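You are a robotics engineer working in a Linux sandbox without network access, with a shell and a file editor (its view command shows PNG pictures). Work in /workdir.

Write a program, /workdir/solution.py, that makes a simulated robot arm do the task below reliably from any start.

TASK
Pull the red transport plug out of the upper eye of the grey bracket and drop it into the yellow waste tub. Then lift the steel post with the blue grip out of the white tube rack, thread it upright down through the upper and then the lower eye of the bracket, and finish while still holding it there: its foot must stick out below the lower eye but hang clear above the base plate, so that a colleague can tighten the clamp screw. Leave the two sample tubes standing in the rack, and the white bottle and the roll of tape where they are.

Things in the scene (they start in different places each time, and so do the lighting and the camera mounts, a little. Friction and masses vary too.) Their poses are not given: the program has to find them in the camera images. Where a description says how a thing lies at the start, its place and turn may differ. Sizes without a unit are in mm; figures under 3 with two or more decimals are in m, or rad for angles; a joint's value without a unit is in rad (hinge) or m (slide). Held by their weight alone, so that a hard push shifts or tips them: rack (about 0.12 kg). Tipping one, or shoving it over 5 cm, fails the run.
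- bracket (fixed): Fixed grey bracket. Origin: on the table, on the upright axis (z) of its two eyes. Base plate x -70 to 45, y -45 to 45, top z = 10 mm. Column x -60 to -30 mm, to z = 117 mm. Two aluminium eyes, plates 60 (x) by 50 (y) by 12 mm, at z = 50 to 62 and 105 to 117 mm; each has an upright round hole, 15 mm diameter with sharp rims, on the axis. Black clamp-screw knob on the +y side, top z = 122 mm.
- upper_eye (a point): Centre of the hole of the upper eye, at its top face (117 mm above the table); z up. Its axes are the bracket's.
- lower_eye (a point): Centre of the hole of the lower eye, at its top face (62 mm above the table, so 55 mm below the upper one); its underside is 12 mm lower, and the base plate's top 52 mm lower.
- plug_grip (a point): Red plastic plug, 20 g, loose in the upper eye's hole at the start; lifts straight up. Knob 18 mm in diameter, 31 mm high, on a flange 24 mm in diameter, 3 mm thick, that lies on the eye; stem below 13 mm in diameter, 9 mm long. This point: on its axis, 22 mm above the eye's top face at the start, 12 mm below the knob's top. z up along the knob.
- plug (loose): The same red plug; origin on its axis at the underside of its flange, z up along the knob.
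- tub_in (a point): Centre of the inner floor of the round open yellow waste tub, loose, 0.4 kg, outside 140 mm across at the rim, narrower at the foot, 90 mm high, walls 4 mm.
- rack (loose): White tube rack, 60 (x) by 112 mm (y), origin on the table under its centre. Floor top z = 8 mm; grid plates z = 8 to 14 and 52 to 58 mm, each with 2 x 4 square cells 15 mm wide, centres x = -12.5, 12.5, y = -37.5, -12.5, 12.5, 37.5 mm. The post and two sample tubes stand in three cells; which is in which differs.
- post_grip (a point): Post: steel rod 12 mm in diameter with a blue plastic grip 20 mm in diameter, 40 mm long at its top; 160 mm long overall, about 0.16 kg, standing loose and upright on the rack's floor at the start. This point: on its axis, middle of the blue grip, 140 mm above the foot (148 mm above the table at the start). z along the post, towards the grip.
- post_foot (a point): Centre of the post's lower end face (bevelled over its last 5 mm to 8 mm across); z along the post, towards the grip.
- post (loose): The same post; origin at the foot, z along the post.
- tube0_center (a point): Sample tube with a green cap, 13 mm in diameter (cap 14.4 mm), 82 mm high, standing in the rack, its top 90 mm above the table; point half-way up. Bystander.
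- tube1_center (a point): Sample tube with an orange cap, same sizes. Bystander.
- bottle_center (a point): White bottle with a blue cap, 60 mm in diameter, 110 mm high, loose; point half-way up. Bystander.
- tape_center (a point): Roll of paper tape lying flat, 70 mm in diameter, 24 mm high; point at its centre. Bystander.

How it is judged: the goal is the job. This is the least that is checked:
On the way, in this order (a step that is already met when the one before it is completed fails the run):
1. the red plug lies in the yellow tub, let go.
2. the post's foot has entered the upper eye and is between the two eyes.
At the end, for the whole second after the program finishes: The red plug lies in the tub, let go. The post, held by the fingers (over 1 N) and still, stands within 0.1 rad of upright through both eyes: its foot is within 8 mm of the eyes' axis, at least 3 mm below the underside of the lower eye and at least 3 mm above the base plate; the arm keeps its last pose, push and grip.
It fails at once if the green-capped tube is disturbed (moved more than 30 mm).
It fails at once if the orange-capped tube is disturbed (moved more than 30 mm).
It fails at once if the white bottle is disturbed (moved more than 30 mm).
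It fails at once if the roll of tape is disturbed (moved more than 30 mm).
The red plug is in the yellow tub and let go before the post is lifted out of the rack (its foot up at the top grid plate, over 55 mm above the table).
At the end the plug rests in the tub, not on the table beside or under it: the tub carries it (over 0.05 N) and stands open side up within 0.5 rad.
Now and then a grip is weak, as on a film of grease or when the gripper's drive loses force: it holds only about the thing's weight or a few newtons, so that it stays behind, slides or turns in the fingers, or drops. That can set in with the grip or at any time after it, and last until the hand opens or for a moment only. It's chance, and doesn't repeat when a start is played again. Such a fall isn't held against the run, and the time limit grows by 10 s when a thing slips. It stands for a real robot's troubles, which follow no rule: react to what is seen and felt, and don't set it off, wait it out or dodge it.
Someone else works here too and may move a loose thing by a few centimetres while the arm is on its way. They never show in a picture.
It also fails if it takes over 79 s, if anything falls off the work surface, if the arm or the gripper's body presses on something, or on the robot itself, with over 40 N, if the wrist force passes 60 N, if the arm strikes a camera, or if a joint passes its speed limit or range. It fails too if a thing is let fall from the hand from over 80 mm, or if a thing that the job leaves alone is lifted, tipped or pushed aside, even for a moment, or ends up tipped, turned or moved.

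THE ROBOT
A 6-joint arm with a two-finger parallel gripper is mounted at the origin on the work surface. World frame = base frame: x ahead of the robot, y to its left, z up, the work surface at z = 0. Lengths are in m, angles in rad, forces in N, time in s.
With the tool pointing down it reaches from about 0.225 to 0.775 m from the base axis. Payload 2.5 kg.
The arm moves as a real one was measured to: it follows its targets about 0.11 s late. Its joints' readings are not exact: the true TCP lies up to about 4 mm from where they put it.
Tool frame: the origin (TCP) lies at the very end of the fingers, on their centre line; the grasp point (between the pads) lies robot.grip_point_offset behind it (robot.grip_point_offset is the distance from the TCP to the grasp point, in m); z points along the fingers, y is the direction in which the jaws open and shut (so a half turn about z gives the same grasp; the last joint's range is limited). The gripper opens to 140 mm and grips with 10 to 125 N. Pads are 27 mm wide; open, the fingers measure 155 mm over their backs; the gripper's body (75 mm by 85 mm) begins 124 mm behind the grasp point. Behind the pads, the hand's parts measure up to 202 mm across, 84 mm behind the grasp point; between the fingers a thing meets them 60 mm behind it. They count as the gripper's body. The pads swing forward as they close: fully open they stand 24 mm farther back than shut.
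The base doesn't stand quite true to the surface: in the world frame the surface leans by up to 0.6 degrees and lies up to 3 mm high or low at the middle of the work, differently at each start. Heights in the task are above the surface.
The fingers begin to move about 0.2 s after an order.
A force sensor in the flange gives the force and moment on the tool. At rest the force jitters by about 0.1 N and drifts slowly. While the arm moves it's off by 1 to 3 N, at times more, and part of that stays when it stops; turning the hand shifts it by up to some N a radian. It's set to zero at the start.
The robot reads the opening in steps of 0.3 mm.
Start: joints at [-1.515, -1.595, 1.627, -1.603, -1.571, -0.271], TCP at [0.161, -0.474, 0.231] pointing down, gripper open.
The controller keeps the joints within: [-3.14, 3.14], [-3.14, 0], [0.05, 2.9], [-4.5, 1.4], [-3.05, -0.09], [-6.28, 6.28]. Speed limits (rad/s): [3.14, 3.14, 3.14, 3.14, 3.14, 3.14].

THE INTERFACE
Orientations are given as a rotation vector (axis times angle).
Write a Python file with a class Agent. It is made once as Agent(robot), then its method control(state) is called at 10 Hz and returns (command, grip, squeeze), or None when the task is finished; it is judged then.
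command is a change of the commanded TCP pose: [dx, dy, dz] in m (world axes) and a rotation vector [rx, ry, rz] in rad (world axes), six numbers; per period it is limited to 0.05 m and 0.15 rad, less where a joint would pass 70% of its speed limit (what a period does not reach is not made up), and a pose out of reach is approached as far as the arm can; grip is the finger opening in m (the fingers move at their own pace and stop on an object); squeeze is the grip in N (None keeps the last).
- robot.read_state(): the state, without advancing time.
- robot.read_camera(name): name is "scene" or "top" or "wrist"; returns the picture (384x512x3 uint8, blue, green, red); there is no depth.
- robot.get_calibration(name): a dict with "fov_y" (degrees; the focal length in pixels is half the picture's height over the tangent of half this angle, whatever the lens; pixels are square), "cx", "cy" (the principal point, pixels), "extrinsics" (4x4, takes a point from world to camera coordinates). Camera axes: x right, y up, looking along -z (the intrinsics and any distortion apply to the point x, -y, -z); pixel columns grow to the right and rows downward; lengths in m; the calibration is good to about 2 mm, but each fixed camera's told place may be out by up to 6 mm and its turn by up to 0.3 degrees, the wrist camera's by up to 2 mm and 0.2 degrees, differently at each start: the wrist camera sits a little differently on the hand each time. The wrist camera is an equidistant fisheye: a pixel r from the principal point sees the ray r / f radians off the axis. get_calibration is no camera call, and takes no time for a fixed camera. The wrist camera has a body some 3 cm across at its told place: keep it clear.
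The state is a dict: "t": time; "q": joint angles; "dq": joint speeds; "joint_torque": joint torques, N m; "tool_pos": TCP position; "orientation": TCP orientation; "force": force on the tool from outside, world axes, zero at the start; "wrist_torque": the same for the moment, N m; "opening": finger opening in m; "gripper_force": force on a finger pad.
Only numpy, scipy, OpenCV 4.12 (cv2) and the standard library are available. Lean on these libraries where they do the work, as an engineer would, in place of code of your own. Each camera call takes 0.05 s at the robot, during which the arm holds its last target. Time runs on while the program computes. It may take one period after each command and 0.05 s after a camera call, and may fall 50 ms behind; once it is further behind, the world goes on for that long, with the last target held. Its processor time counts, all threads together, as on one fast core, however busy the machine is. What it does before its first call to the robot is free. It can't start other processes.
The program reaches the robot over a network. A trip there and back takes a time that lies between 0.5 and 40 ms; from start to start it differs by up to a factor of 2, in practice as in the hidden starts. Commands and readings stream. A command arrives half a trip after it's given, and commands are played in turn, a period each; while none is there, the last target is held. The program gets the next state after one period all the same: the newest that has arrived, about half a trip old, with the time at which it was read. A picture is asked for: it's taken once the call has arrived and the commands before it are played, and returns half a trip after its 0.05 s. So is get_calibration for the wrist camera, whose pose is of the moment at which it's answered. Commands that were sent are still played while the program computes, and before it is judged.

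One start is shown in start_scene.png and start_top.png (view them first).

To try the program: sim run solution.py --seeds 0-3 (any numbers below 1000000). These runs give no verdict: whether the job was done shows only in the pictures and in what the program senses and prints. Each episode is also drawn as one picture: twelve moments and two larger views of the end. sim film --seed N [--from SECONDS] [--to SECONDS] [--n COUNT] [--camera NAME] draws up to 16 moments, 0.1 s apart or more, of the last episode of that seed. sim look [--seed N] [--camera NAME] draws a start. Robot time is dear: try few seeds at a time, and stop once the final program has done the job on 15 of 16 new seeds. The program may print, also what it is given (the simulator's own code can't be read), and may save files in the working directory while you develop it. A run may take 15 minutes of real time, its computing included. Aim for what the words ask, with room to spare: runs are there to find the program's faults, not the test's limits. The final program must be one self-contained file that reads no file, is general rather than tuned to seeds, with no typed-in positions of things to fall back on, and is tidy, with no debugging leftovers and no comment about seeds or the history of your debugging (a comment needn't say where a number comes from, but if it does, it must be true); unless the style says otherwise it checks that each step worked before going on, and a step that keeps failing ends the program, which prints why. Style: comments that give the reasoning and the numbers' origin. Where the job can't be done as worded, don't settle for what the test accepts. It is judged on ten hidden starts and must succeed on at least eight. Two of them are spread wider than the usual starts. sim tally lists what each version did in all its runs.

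View /workdir/start_scene.png

View /workdir/start_top.png

```bash
cd /workdir; ls -la; sim --help; sim run --help; sim look --help; sim film --help; nproc; python3 -V
```

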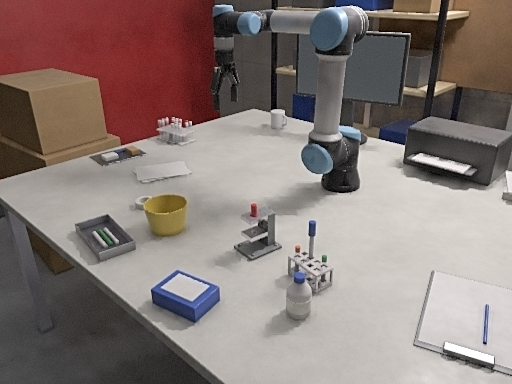

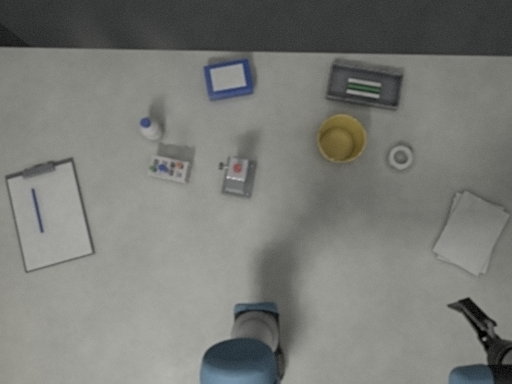

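```text
total 520
drwxr-xr-x  3 agent agent   4096 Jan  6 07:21 .
drwxr-xr-x 23 root  root    4096 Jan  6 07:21 ..
drwxr-xr-x  2 agent agent   4096 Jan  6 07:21 pics
-rw-r--r--  1 agent agent 279424 Jan  1  1970 start_scene.png
-rw-r--r--  1 agent agent 235489 Jan  1  1970 start_top.png
usage: sim [-h] {run,look,film,tally} ...

positional arguments:
  {run,look,film,tally}

options:
  -h, --help            show this help message and exit
usage: sim run [-h] [--seeds SEEDS] [--film] program

positional arguments:
  program

options:
  -h, --help     show this help message and exit
  --seeds SEEDS
  --film
usage: sim look [-h] [--seed SEED] [--camera CAMERA]

options:
  -h, --help       show this help message and exit
  --seed SEED
  --camera CAMERA
usage: sim film [-h] [--seed SEED] [--from START] [--to STOP] [--n N]
                [--camera CAMERA]

options:
  -h, --help       show this help message and exit
  --seed SEED
  --from START
  --to STOP
  --n N
  --camera CAMERA
4
Python 3.13.15
```

```bash
cd /workdir; for s in 0 1 2 3 4 5; do for c in top scene; do sim look --seed $s --camera $c; done; done; sim look --seed 0 --camera wrist; ls pics; sim tally
cat > probe.py <<'E'
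import numpy as np, cv2, time
np.set_printoptions(precision=4,suppress=True)
class Agent:
    def __init__(s,robot):
        s.r=robot
        print([a for a in dir(robot) if not a.startswith('_')], robot.grip_point_offset)
        print(robot.read_state())
        for c in ['scene','top','wrist']:
            print(c,robot.get_calibration(c))
    def control(s,st):
        print(st)
        return None
E
sim run probe.py --seeds 0
```

```text
picture: /workdir/pics/look_1.png
picture: /workdir/pics/look_2.png
picture: /workdir/pics/look_3.png
picture: /workdir/pics/look_4.png
picture: /workdir/pics/look_5.png
picture: /workdir/pics/look_6.png
picture: /workdir/pics/look_7.png
picture: /workdir/pics/look_8.png
picture: /workdir/pics/look_9.png
picture: /workdir/pics/look_10.png
picture: /workdir/pics/look_11.png
picture: /workdir/pics/look_12.png
picture: /workdir/pics/look_13.png
look_1.png
look_10.png
look_11.png
look_12.png
look_13.png
look_2.png
look_3.png
look_4.png
look_5.png
look_6.png
look_7.png
look_8.png
look_9.png
no runs yet
seed 0: ran (1.3 s)
  peaks (forces smoothed over 0.04 s; joint_speed as a share of its limit): {'wrist_N': 0.02, 'joint_speed': 0.0}
  printed:
    ['IKError', 'get_calibration', 'grip_point_offset', 'read_camera', 'read_state'] 0.0188
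    {'t': 0.0, 'q': array([-1.5153, -1.5945,  1.6272, -1.6035, -1.5708, -0.2713]), 'dq': array([ 0.0011, -0.0002, -0.0005, -0.0001, -0.    , -0.0001]), 'joint_torque': array([ -0.0839, -22.1037, -23.7396,  -2.6687,  -0.0017,   0.0026]), 'tool_pos': array([ 0.1605, -0.4735,  0.2312]), 'orientation': array([ 2.5532, -1.8305, -0.    ]), 'force': array([0., 0., 0.]), 'wrist_torque': array([-0.    , -0.0007,  0.0004]), 'gripper_force': 0.0, 'opening': 0.140007}
    scene {'fov_y': 46.53720011800048, 'cx': 256.3341165338782, 'cy': 195.78632931792802, 'extrinsics': array([[-0.6921,  0.7217,  0.0122,  0.3385],
           [-0.3272, -0.3288,  0.8859,  0.0632],
           [ 0.6434,  0.6092,  0.4637, -1.7448],
           [ 0.    ,  0.    ,  0.    ,  1.    ]])}
    top {'fov_y': 50.31600826738208, 'cx': 258.0063467628506, 'cy': 186.44498447388867, 'extrinsics': array([[ 0.0111, -0.9999, -0.0063, -0.01  ],
           [ 0.9966,  0.0105,  0.0813, -0.4982],
           [-0.0812, -0.0072,  0.9967, -1.2274],
           [ 0.    ,  0.    ,  0.    ,  1.    ]])}
    wrist {'fov_y': 65.70646984690485, 'cx': 259.70599277953005, 'cy': 191.76078671620039, 'extrinsics': array([[-0.947 , -0.3213, -0.0002, -0.0102],
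           [ 0.3109, -0.9162, -0.2527, -0.4514],
           [ 0.081 , -0.2393,  0.9676, -0.588 ],
           [ 0.    ,  0.    ,  0.    ,  1.    ]])}
    {'t': 0.0, 'q': array([-1.5153, -1.5945,  1.6272, -1.6035, -1.5708, -0.2713]), 'dq': array([ 0.0011, -0.0002, -0.0005, -0.0001, -0.    , -0.0001]), 'joint_torque': array([ -0.0839, -22.1037, -23.7396,  -2.6687,  -0.0017,   0.0026]), 'tool_pos': array([ 0.1605, -0.4735,  0.2312]), 'orientation': array([ 2.5532, -1.8305, -0.    ]), 'force': array([0., 0., 0.]), 'wrist_torque': array([-0.    , -0.0007,  0.0004]), 'gripper_force': 0.0, 'opening': 0.140007}
1 run
```

```bash
cd /workdir; python3 -c "
import cv2,numpy as np
I=[cv2.imread(f'pics/look_{i}.png') for i in range(1,14)]
print([i.shape for i in I])
I=[cv2.resize(i,(512,384)) for i in I]
cv2.imwrite('m.png',np.vstack([np.hstack(I[k*4:k*4+4]) for k in range(3)]))"
```

View /workdir/m.png

View /workdir/pics/look_13.png

```text
[(384, 512, 3), (384, 512, 3), (384, 512, 3), (384, 512, 3), (384, 512, 3), (384, 512, 3), (384, 512, 3), (384, 512, 3), (384, 512, 3), (384, 512, 3), (384, 512, 3), (384, 512, 3), (384, 512, 3)]
```

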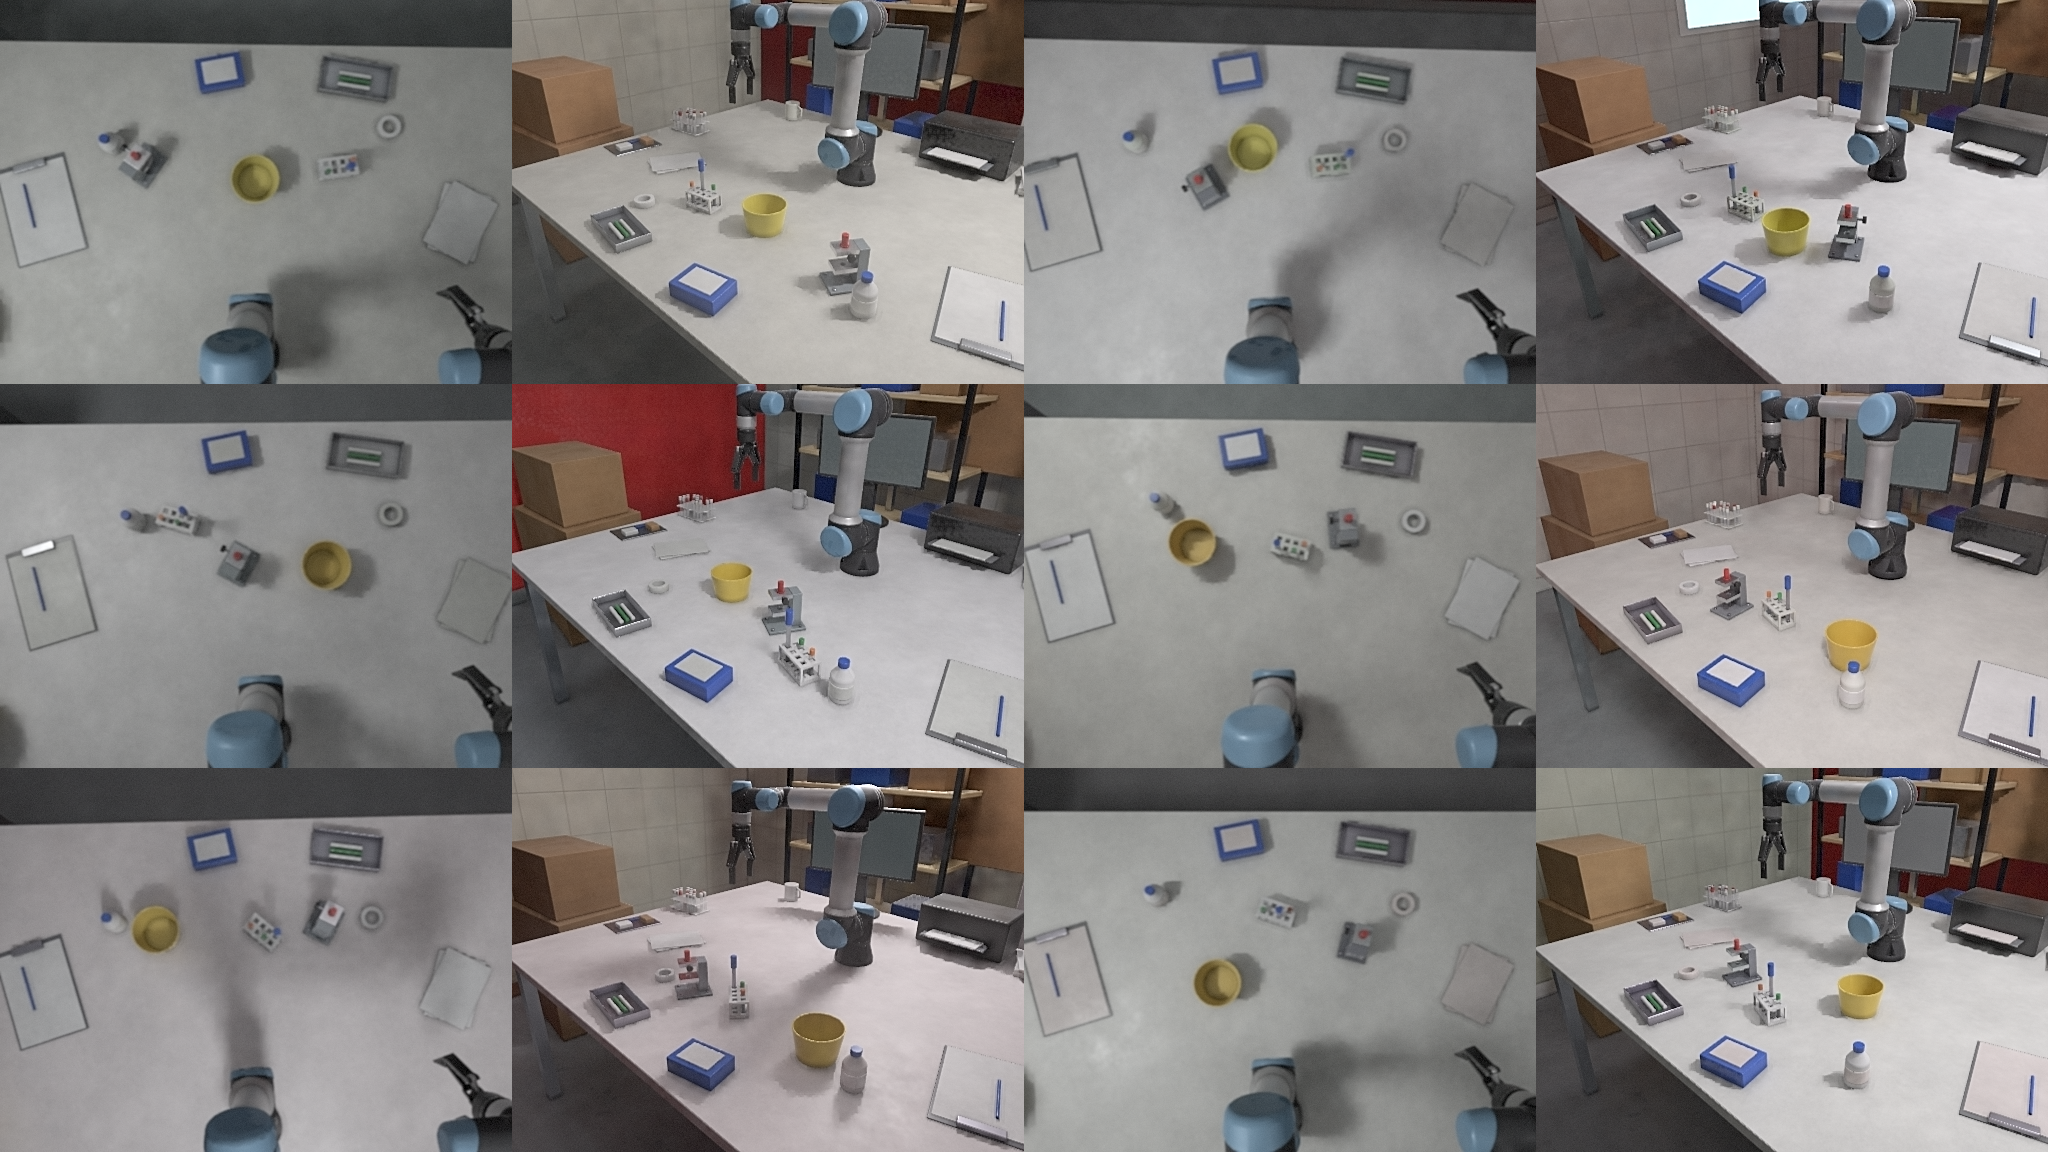

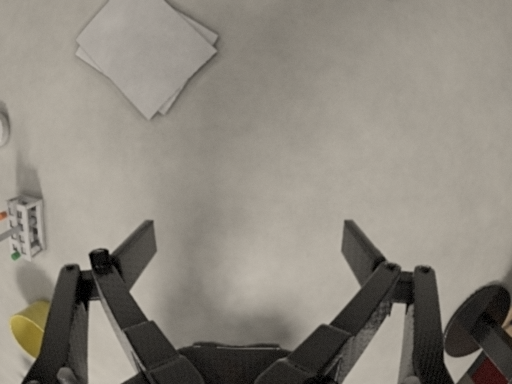

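```bash
cd /workdir; mkdir -p d; cat > probe.py <<'E'
import numpy as np, cv2, pickle
from scipy.spatial.transform import Rotation as Rot
np.set_printoptions(precision=4,suppress=True,linewidth=200)
class Cam:
    def __init__(s,r,n):
        s.img=r.read_camera(n); c=r.get_calibration(n); s.c=c; s.fish=n=='wrist'
        s.f=192/np.tan(np.radians(c['fov_y'])/2); s.pp=np.array([c['cx'],c['cy']])
        E=np.diag([1,-1,-1,1.])@c['extrinsics']; s.R=E[:3,:3]; s.o=-s.R.T@E[:3,3]
    def ray(s,uv):
        p=(np.array(uv)-s.pp)/s.f
        if s.fish: r=np.linalg.norm(p); p=p*np.tan(r)/r
        return s.R.T@np.r_[p,1]
    def at(s,uv,z):
        d=s.ray(uv); return s.o+d*(z-s.o[2])/d[2]
    def px(s,P):
        p=s.R@(P-s.o); p=p[:2]/p[2]
        if s.fish: r=np.linalg.norm(p); p=p*np.arctan(r)/r
        return s.pp+s.f*p
def mask(img,c):
    h=cv2.cvtColor(img,cv2.COLOR_BGR2HSV); H,S,V=[h[...,i].astype(int) for i in range(3)]
    m={'r':(H<7)|(H>170),'b':(H>104)&(H<128),'y':(H>16)&(H<36)}[c]
    return (m&(S>100)&(V>45)).astype(np.uint8)
def blobs(img,c,a=6):
    n,l,st,ce=cv2.connectedComponentsWithStats(mask(img,c))
    return [(ce[i],st[i,4]) for i in range(1,n) if st[i,4]>=a]
def down(yaw): return Rot.from_euler('z',yaw)*Rot.from_euler('x',np.pi)
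class Agent:
    def __init__(s,r):
        s.r=r; s.g=s.plan(); s.grip=.05; s.sq=20; s.log=[]; s.shots=[]
    def control(s,st):
        s.st=st; c=next(s.g,None)
        s.log.append((st,s.p.copy(),s.R.as_rotvec(),s.grip))
        if c is None:
            pickle.dump((s.log,s.shots),open('/workdir/d/probe_%d.pkl'%int(s.fid),'wb')); return None
        return c,s.grip,s.sq
    def move(s,p,R=None,v=.3):
        R=R or s.R; p=np.array(p); d=p-s.p; w=(R*s.R.inv()).as_rotvec()
        n=int(np.ceil(10*max(np.linalg.norm(d)/v*1.5,np.linalg.norm(w)/1.*1.5,.4)))
        u=np.linspace(0,1,n+1); u=u*u*(3-2*u)
        for k in np.diff(u):
            s.p=s.p+d*k; s.R=Rot.from_rotvec(w*k)*s.R
            yield np.r_[d*k,w*k]
    def wait(s,n):
        for _ in range(n): yield np.zeros(6)
    def shot(s,tag,n='wrist'):
        c=Cam(s.r,n); s.shots.append((tag,n,c.img,c.c,s.r.read_state())); print(tag,round(s.st['t'],2),s.st['tool_pos']-s.p,s.st['force'],s.st['opening'],s.st['gripper_force']); return c
    def near(s,c,col,P):
        b=min(blobs(c.img,col,60),key=lambda b:np.linalg.norm(b[0]-c.px(P))); Q=c.at(b[0],P[2]); print('  ',Q,b[1]); return Q
    def plan(s):
        s.p=s.st['tool_pos'].copy(); s.R=Rot.from_rotvec(s.st['orientation'])
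        T=s.shot('top','top'); S=s.shot('scene','scene'); s.shot('start'); s.fid=T.c['cx']*100
        def find(col,z):
            best=[]
            for b,a in blobs(T.img,col):
                P=T.at(b,z); e=min(np.linalg.norm(q-S.px(P)) for q,_ in blobs(S.img,col)); best.append((e,P,a))
            best.sort(key=lambda x:x[0]); print(best[:3]); return best[0][1]
        plug=find('r',.137); post=find('b',.15); tub=find('y',.07)
        az=lambda P:np.arctan2(P[1],P[0]); rad=lambda P:np.array([np.cos(az(P)),np.sin(az(P)),0])
        at=lambda P,z:np.r_[P[:2],z]
        yield from s.move(at(plug-.086*rad(plug),.2),down(az(plug))); yield from s.wait(4)
        plug=s.near(s.shot('plug_over'),'r',at(plug,.14))
        yield from s.move(at(plug,.18)); yield from s.wait(4); s.near(s.shot('plug_pre'),'r',plug)
        yield from s.move(at(plug,.13),v=.1); yield from s.wait(4); s.shot('plug_at')
        s.grip=0; yield from s.wait(10); s.shot('plug_grip')
        yield from s.move(at(plug,.2),v=.1); yield from s.wait(4); s.shot('plug_up')
        yield from s.move(at(plug-.086*rad(plug),.2)); yield from s.wait(4); s.shot('hole_over')
        yield from s.move(at(tub,.2),down(az(tub))); yield from s.wait(4); s.shot('tub_pre')
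        yield from s.move(at(tub,.06),v=.2); yield from s.wait(4); s.shot('tub_at')
        s.grip=.045; yield from s.wait(8)
        yield from s.move(at(tub,.22),v=.2); yield from s.wait(4); s.shot('tub_after'); s.shot('tub_after','top')
        yield from s.move(at(post-.086*rad(post),.22),down(az(post))); yield from s.wait(4)
        post=s.near(s.shot('post_over'),'b',at(post,.16))
        yield from s.move(at(post,.19)); yield from s.wait(4); s.near(s.shot('post_pre'),'b',at(post,.15))
        yield from s.move(at(post,.125),v=.1); yield from s.wait(4); s.shot('post_at')
        s.grip=0; s.sq=60; yield from s.wait(10); s.shot('post_grip')
        yield from s.move(at(post,.275),v=.12); yield from s.wait(4); s.shot('post_up'); s.shot('post_up','scene')
        yield from s.move(at(plug-.05*rad(plug),.275),down(az(plug))); yield from s.wait(4); s.shot('post_side')
        yield from s.move(at(plug,.275)); yield from s.wait(4); s.shot('post_hi')
        yield from s.move(at(plug,.248)); yield from s.wait(4); s.shot('post_lo'); s.shot('post_lo','scene')
        f0=s.st['force'].copy()
        while s.p[2]>.15 and s.st['force'][2]-f0[2]<6:
            s.p[2]-=.001; yield np.array([0,0,-.001,0,0,0])
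        yield from s.wait(4); s.shot('end')
E
sim run probe.py --seeds 0-1; ls d pics
```

```text
seed 0: ran (39.78 s, 0.12 s of it while the program computed)
  peaks (forces smoothed over 0.04 s; joint_speed as a share of its limit): {'wrist_N': 1.63, 'joint_speed': 0.4}
  printed:
    top 0.0 [0. 0. 0.] [0. 0. 0.] 0.140007 0.0
    scene 0.0 [0. 0. 0.] [0. 0. 0.] 0.140007 0.0
    start 0.0 [0. 0. 0.] [0. 0. 0.] 0.140007 0.0
    [(np.float64(4.399691927109077), array([0.5756, 0.3423, 0.137 ]), np.int32(9))]
    [(np.float64(16.035755359311292), array([0.6174, 0.4226, 0.15  ]), np.int32(48)), (np.float64(38.22075656740573), array([0.7999, 0.1031, 0.15  ]), np.int32(550)), (np.float64(103.40591352365729), array([ 0.5486, -0.2599,  0.15  ]), np.int32(16))]
    [(np.float64(2.8133744853882097), array([0.518 , 0.0064, 0.07  ]), np.int32(1516))]
    plug_over 4.86 [ 0. -0. -0.] [-7.0297 -5.6214 -0.2237] 0.049833 0.0
       [0.5707 0.337  0.14  ] 391
    plug_pre 5.81 [-0. -0. -0.] [-6.686  -4.9644 -0.615 ] 0.049833 0.0
       [0.5726 0.3372 0.14  ] 405
    plug_at 7.06 [-0. -0. -0.] [-6.8667 -4.5954 -0.3624] 0.049833 0.0
    plug_grip 8.12 [0.0001 0.     0.0001] [-6.7233 -4.433   0.8616] 0.016611 21.320914328098297
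    plug_up 9.67 [-0. -0. -0.] [-6.7347 -5.3176 -0.8773] 0.016611 21.24185621738434
    hole_over 10.62 [-0. -0.  0.] [-6.417  -4.6675 -0.1185] 0.016611 21.240616142749786
    tub_pre 12.57 [-0. -0. -0.] [-6.4514 -1.5498 -0.4337] 0.016611 21.24003142118454
    tub_at 14.12 [-0.  0. -0.] [-6.3335 -1.9756  0.0496] 0.016611 21.240490972995758
    tub_after 16.68 [0. 0. 0.] [-6.0213 -2.4099 -0.5264] 0.045087 0.0
    tub_after 16.68 [0. 0. 0.] [-6.0213 -2.4099 -0.5264] 0.045087 0.0
    post_over 19.08 [-0.  0. -0.] [-6.4953 -5.9871 -0.4656] 0.045087 0.0
       [0.6218 0.4343 0.16  ] 352
    post_pre 20.13 [-0. -0. -0.] [-6.9412 -5.3407  0.1058] 0.045087 0.0
       [0.6325 0.4425 0.15  ] 414
    post_at 21.58 [-0. -0. -0.] [-6.8688 -4.9844  0.2613] 0.045087 0.0
    post_grip 22.63 [ 0. -0.  0.] [-6.7086 -4.9328  0.2267] 0.0 0.0
    post_up 24.99 [-0. -0. -0.] [-7.4667 -5.0341 -0.3326] 0.0 0.0
    post_up 24.99 [-0. -0. -0.] [-7.4667 -5.0341 -0.3326] 0.0 0.0
    post_side 26.29 [ 0. -0.  0.] [-6.1889 -4.9516 -0.1465] 0.0 0.0
    post_hi 27.15 [-0. -0. -0.] [-6.8257 -5.441  -0.4109] 0.0 0.0
    post_lo 28.0 [ 0. -0.  0.] [-7.0554 -5.2871 -0.0827] 0.0 0.0
    post_lo 28.0 [ 0. -0.  0.] [-7.0554 -5.2871 -0.0827] 0.0 0.0
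    end 38.3 [-0.  0. -0.] [-6.4588 -5.1637 -0.214 ] 0.0 0.0
seed 1: ran (39.84 s)
  peaks (forces smoothed over 0.04 s; joint_speed as a share of its limit): {'wrist_N': 1.65, 'joint_speed': 0.29}
  printed:
    top 0.0 [0. 0. 0.] [0. 0. 0.] 0.140007 0.0
    scene 0.0 [0. 0. 0.] [0. 0. 0.] 0.140007 0.0
    start 0.0 [0. 0. 0.] [0. 0. 0.] 0.140007 0.0
    [(np.float64(5.435817357680636), array([0.508 , 0.2159, 0.137 ]), np.int32(25))]
    [(np.float64(3.6861366577249655), array([ 0.5877, -0.1944,  0.15  ]), np.int32(14)), (np.float64(24.515432642308514), array([0.6184, 0.4035, 0.15  ]), np.int32(49)), (np.float64(59.0168174148035), array([0.7917, 0.1121, 0.15  ]), np.int32(505))]
    [(np.float64(7.801907057887222), array([0.6079, 0.0746, 0.07  ]), np.int32(1517))]
    plug_over 4.15 [ 0.  0. -0.] [ 0.4601  5.8547 -0.3612] 0.049833 0.0
       [0.5105 0.2118 0.14  ] 363
    plug_pre 5.11 [-0.  0. -0.] [0.8227 4.8874 0.6671] 0.049833 0.0
       [0.51   0.2114 0.14  ] 265
    plug_at 6.36 [0. 0. 0.] [0.5541 5.8047 0.1786] 0.049833 0.0
    plug_grip 7.41 [0.0001 0.     0.0001] [0.4249 5.3376 1.7647] 0.016272000000000002 21.310954061332268
    plug_up 8.96 [-0.  0. -0.] [ 0.1967  5.7863 -0.3827] 0.016272000000000002 21.205024123191833
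    hole_over 9.92 [-0.  0.  0.] [0.6192 5.5637 0.1556] 0.016272000000000002 21.205386221408844
    tub_pre 11.47 [-0. -0. -0.] [ 1.3648  4.2732 -0.3517] 0.016272000000000002 21.205331683158875
    tub_at 13.02 [-0. -0. -0.] [0.9662 4.735  0.2153] 0.016272000000000002 21.20497852563858
    tub_after 15.57 [-0. -0. -0.] [ 1.3736  4.7248 -1.0227] 0.045087 0.0
    tub_after 15.57 [-0. -0. -0.] [ 1.3736  4.7248 -1.0227] 0.045087 0.0
    post_over 17.48 [-0. -0.  0.] [1.5206 4.2921 0.2304] 0.045087 0.0
       [0.7474 0.0058 0.16  ] 1720
    post_pre 19.43 [-0. -0. -0.] [1.6121 2.7774 0.1747] 0.045087 0.0
       [0.842  0.0677 0.15  ] 2458
    post_at 20.88 [-0. -0. -0.] [1.8915 2.283  0.6471] 0.045087 0.0
    post_grip 21.93 [ 0. -0. -0.] [1.8944 2.0547 0.5989] 0.0 0.0
    post_up 24.28 [ 0. -0. -0.] [ 1.5067  3.361  -0.4455] 0.0 0.0
    post_up 24.28 [ 0. -0. -0.] [ 1.5067  3.361  -0.4455] 0.0 0.0
    post_side 26.48 [-0. -0. -0.] [ 1.2781  5.7208 -0.0365] 0.0 0.0
    post_hi 27.33 [-0. -0. -0.] [ 0.718   4.8462 -0.1001] 0.0 0.0
    post_lo 28.18 [-0. -0.  0.] [ 1.2697  5.8441 -0.0073] 0.0 0.0
    post_lo 28.18 [-0. -0.  0.] [ 1.2697  5.8441 -0.0073] 0.0 0.0
    end 38.49 [ 0. -0. -0.] [1.4254 5.7545 0.0578] 0.0 0.0
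seed 0 drawn, picture: /workdir/pics/film_3_0.png
seed 1 drawn, picture: /workdir/pics/film_3_1.png
2 run
d:
probe_25800.pkl

pics:
film_3_0.png
film_3_1.png
look_1.png
look_10.png
look_11.png
look_12.png
look_13.png
look_2.png
look_3.png
look_4.png
look_5.png
look_6.png
look_7.png
look_8.png
look_9.png
```

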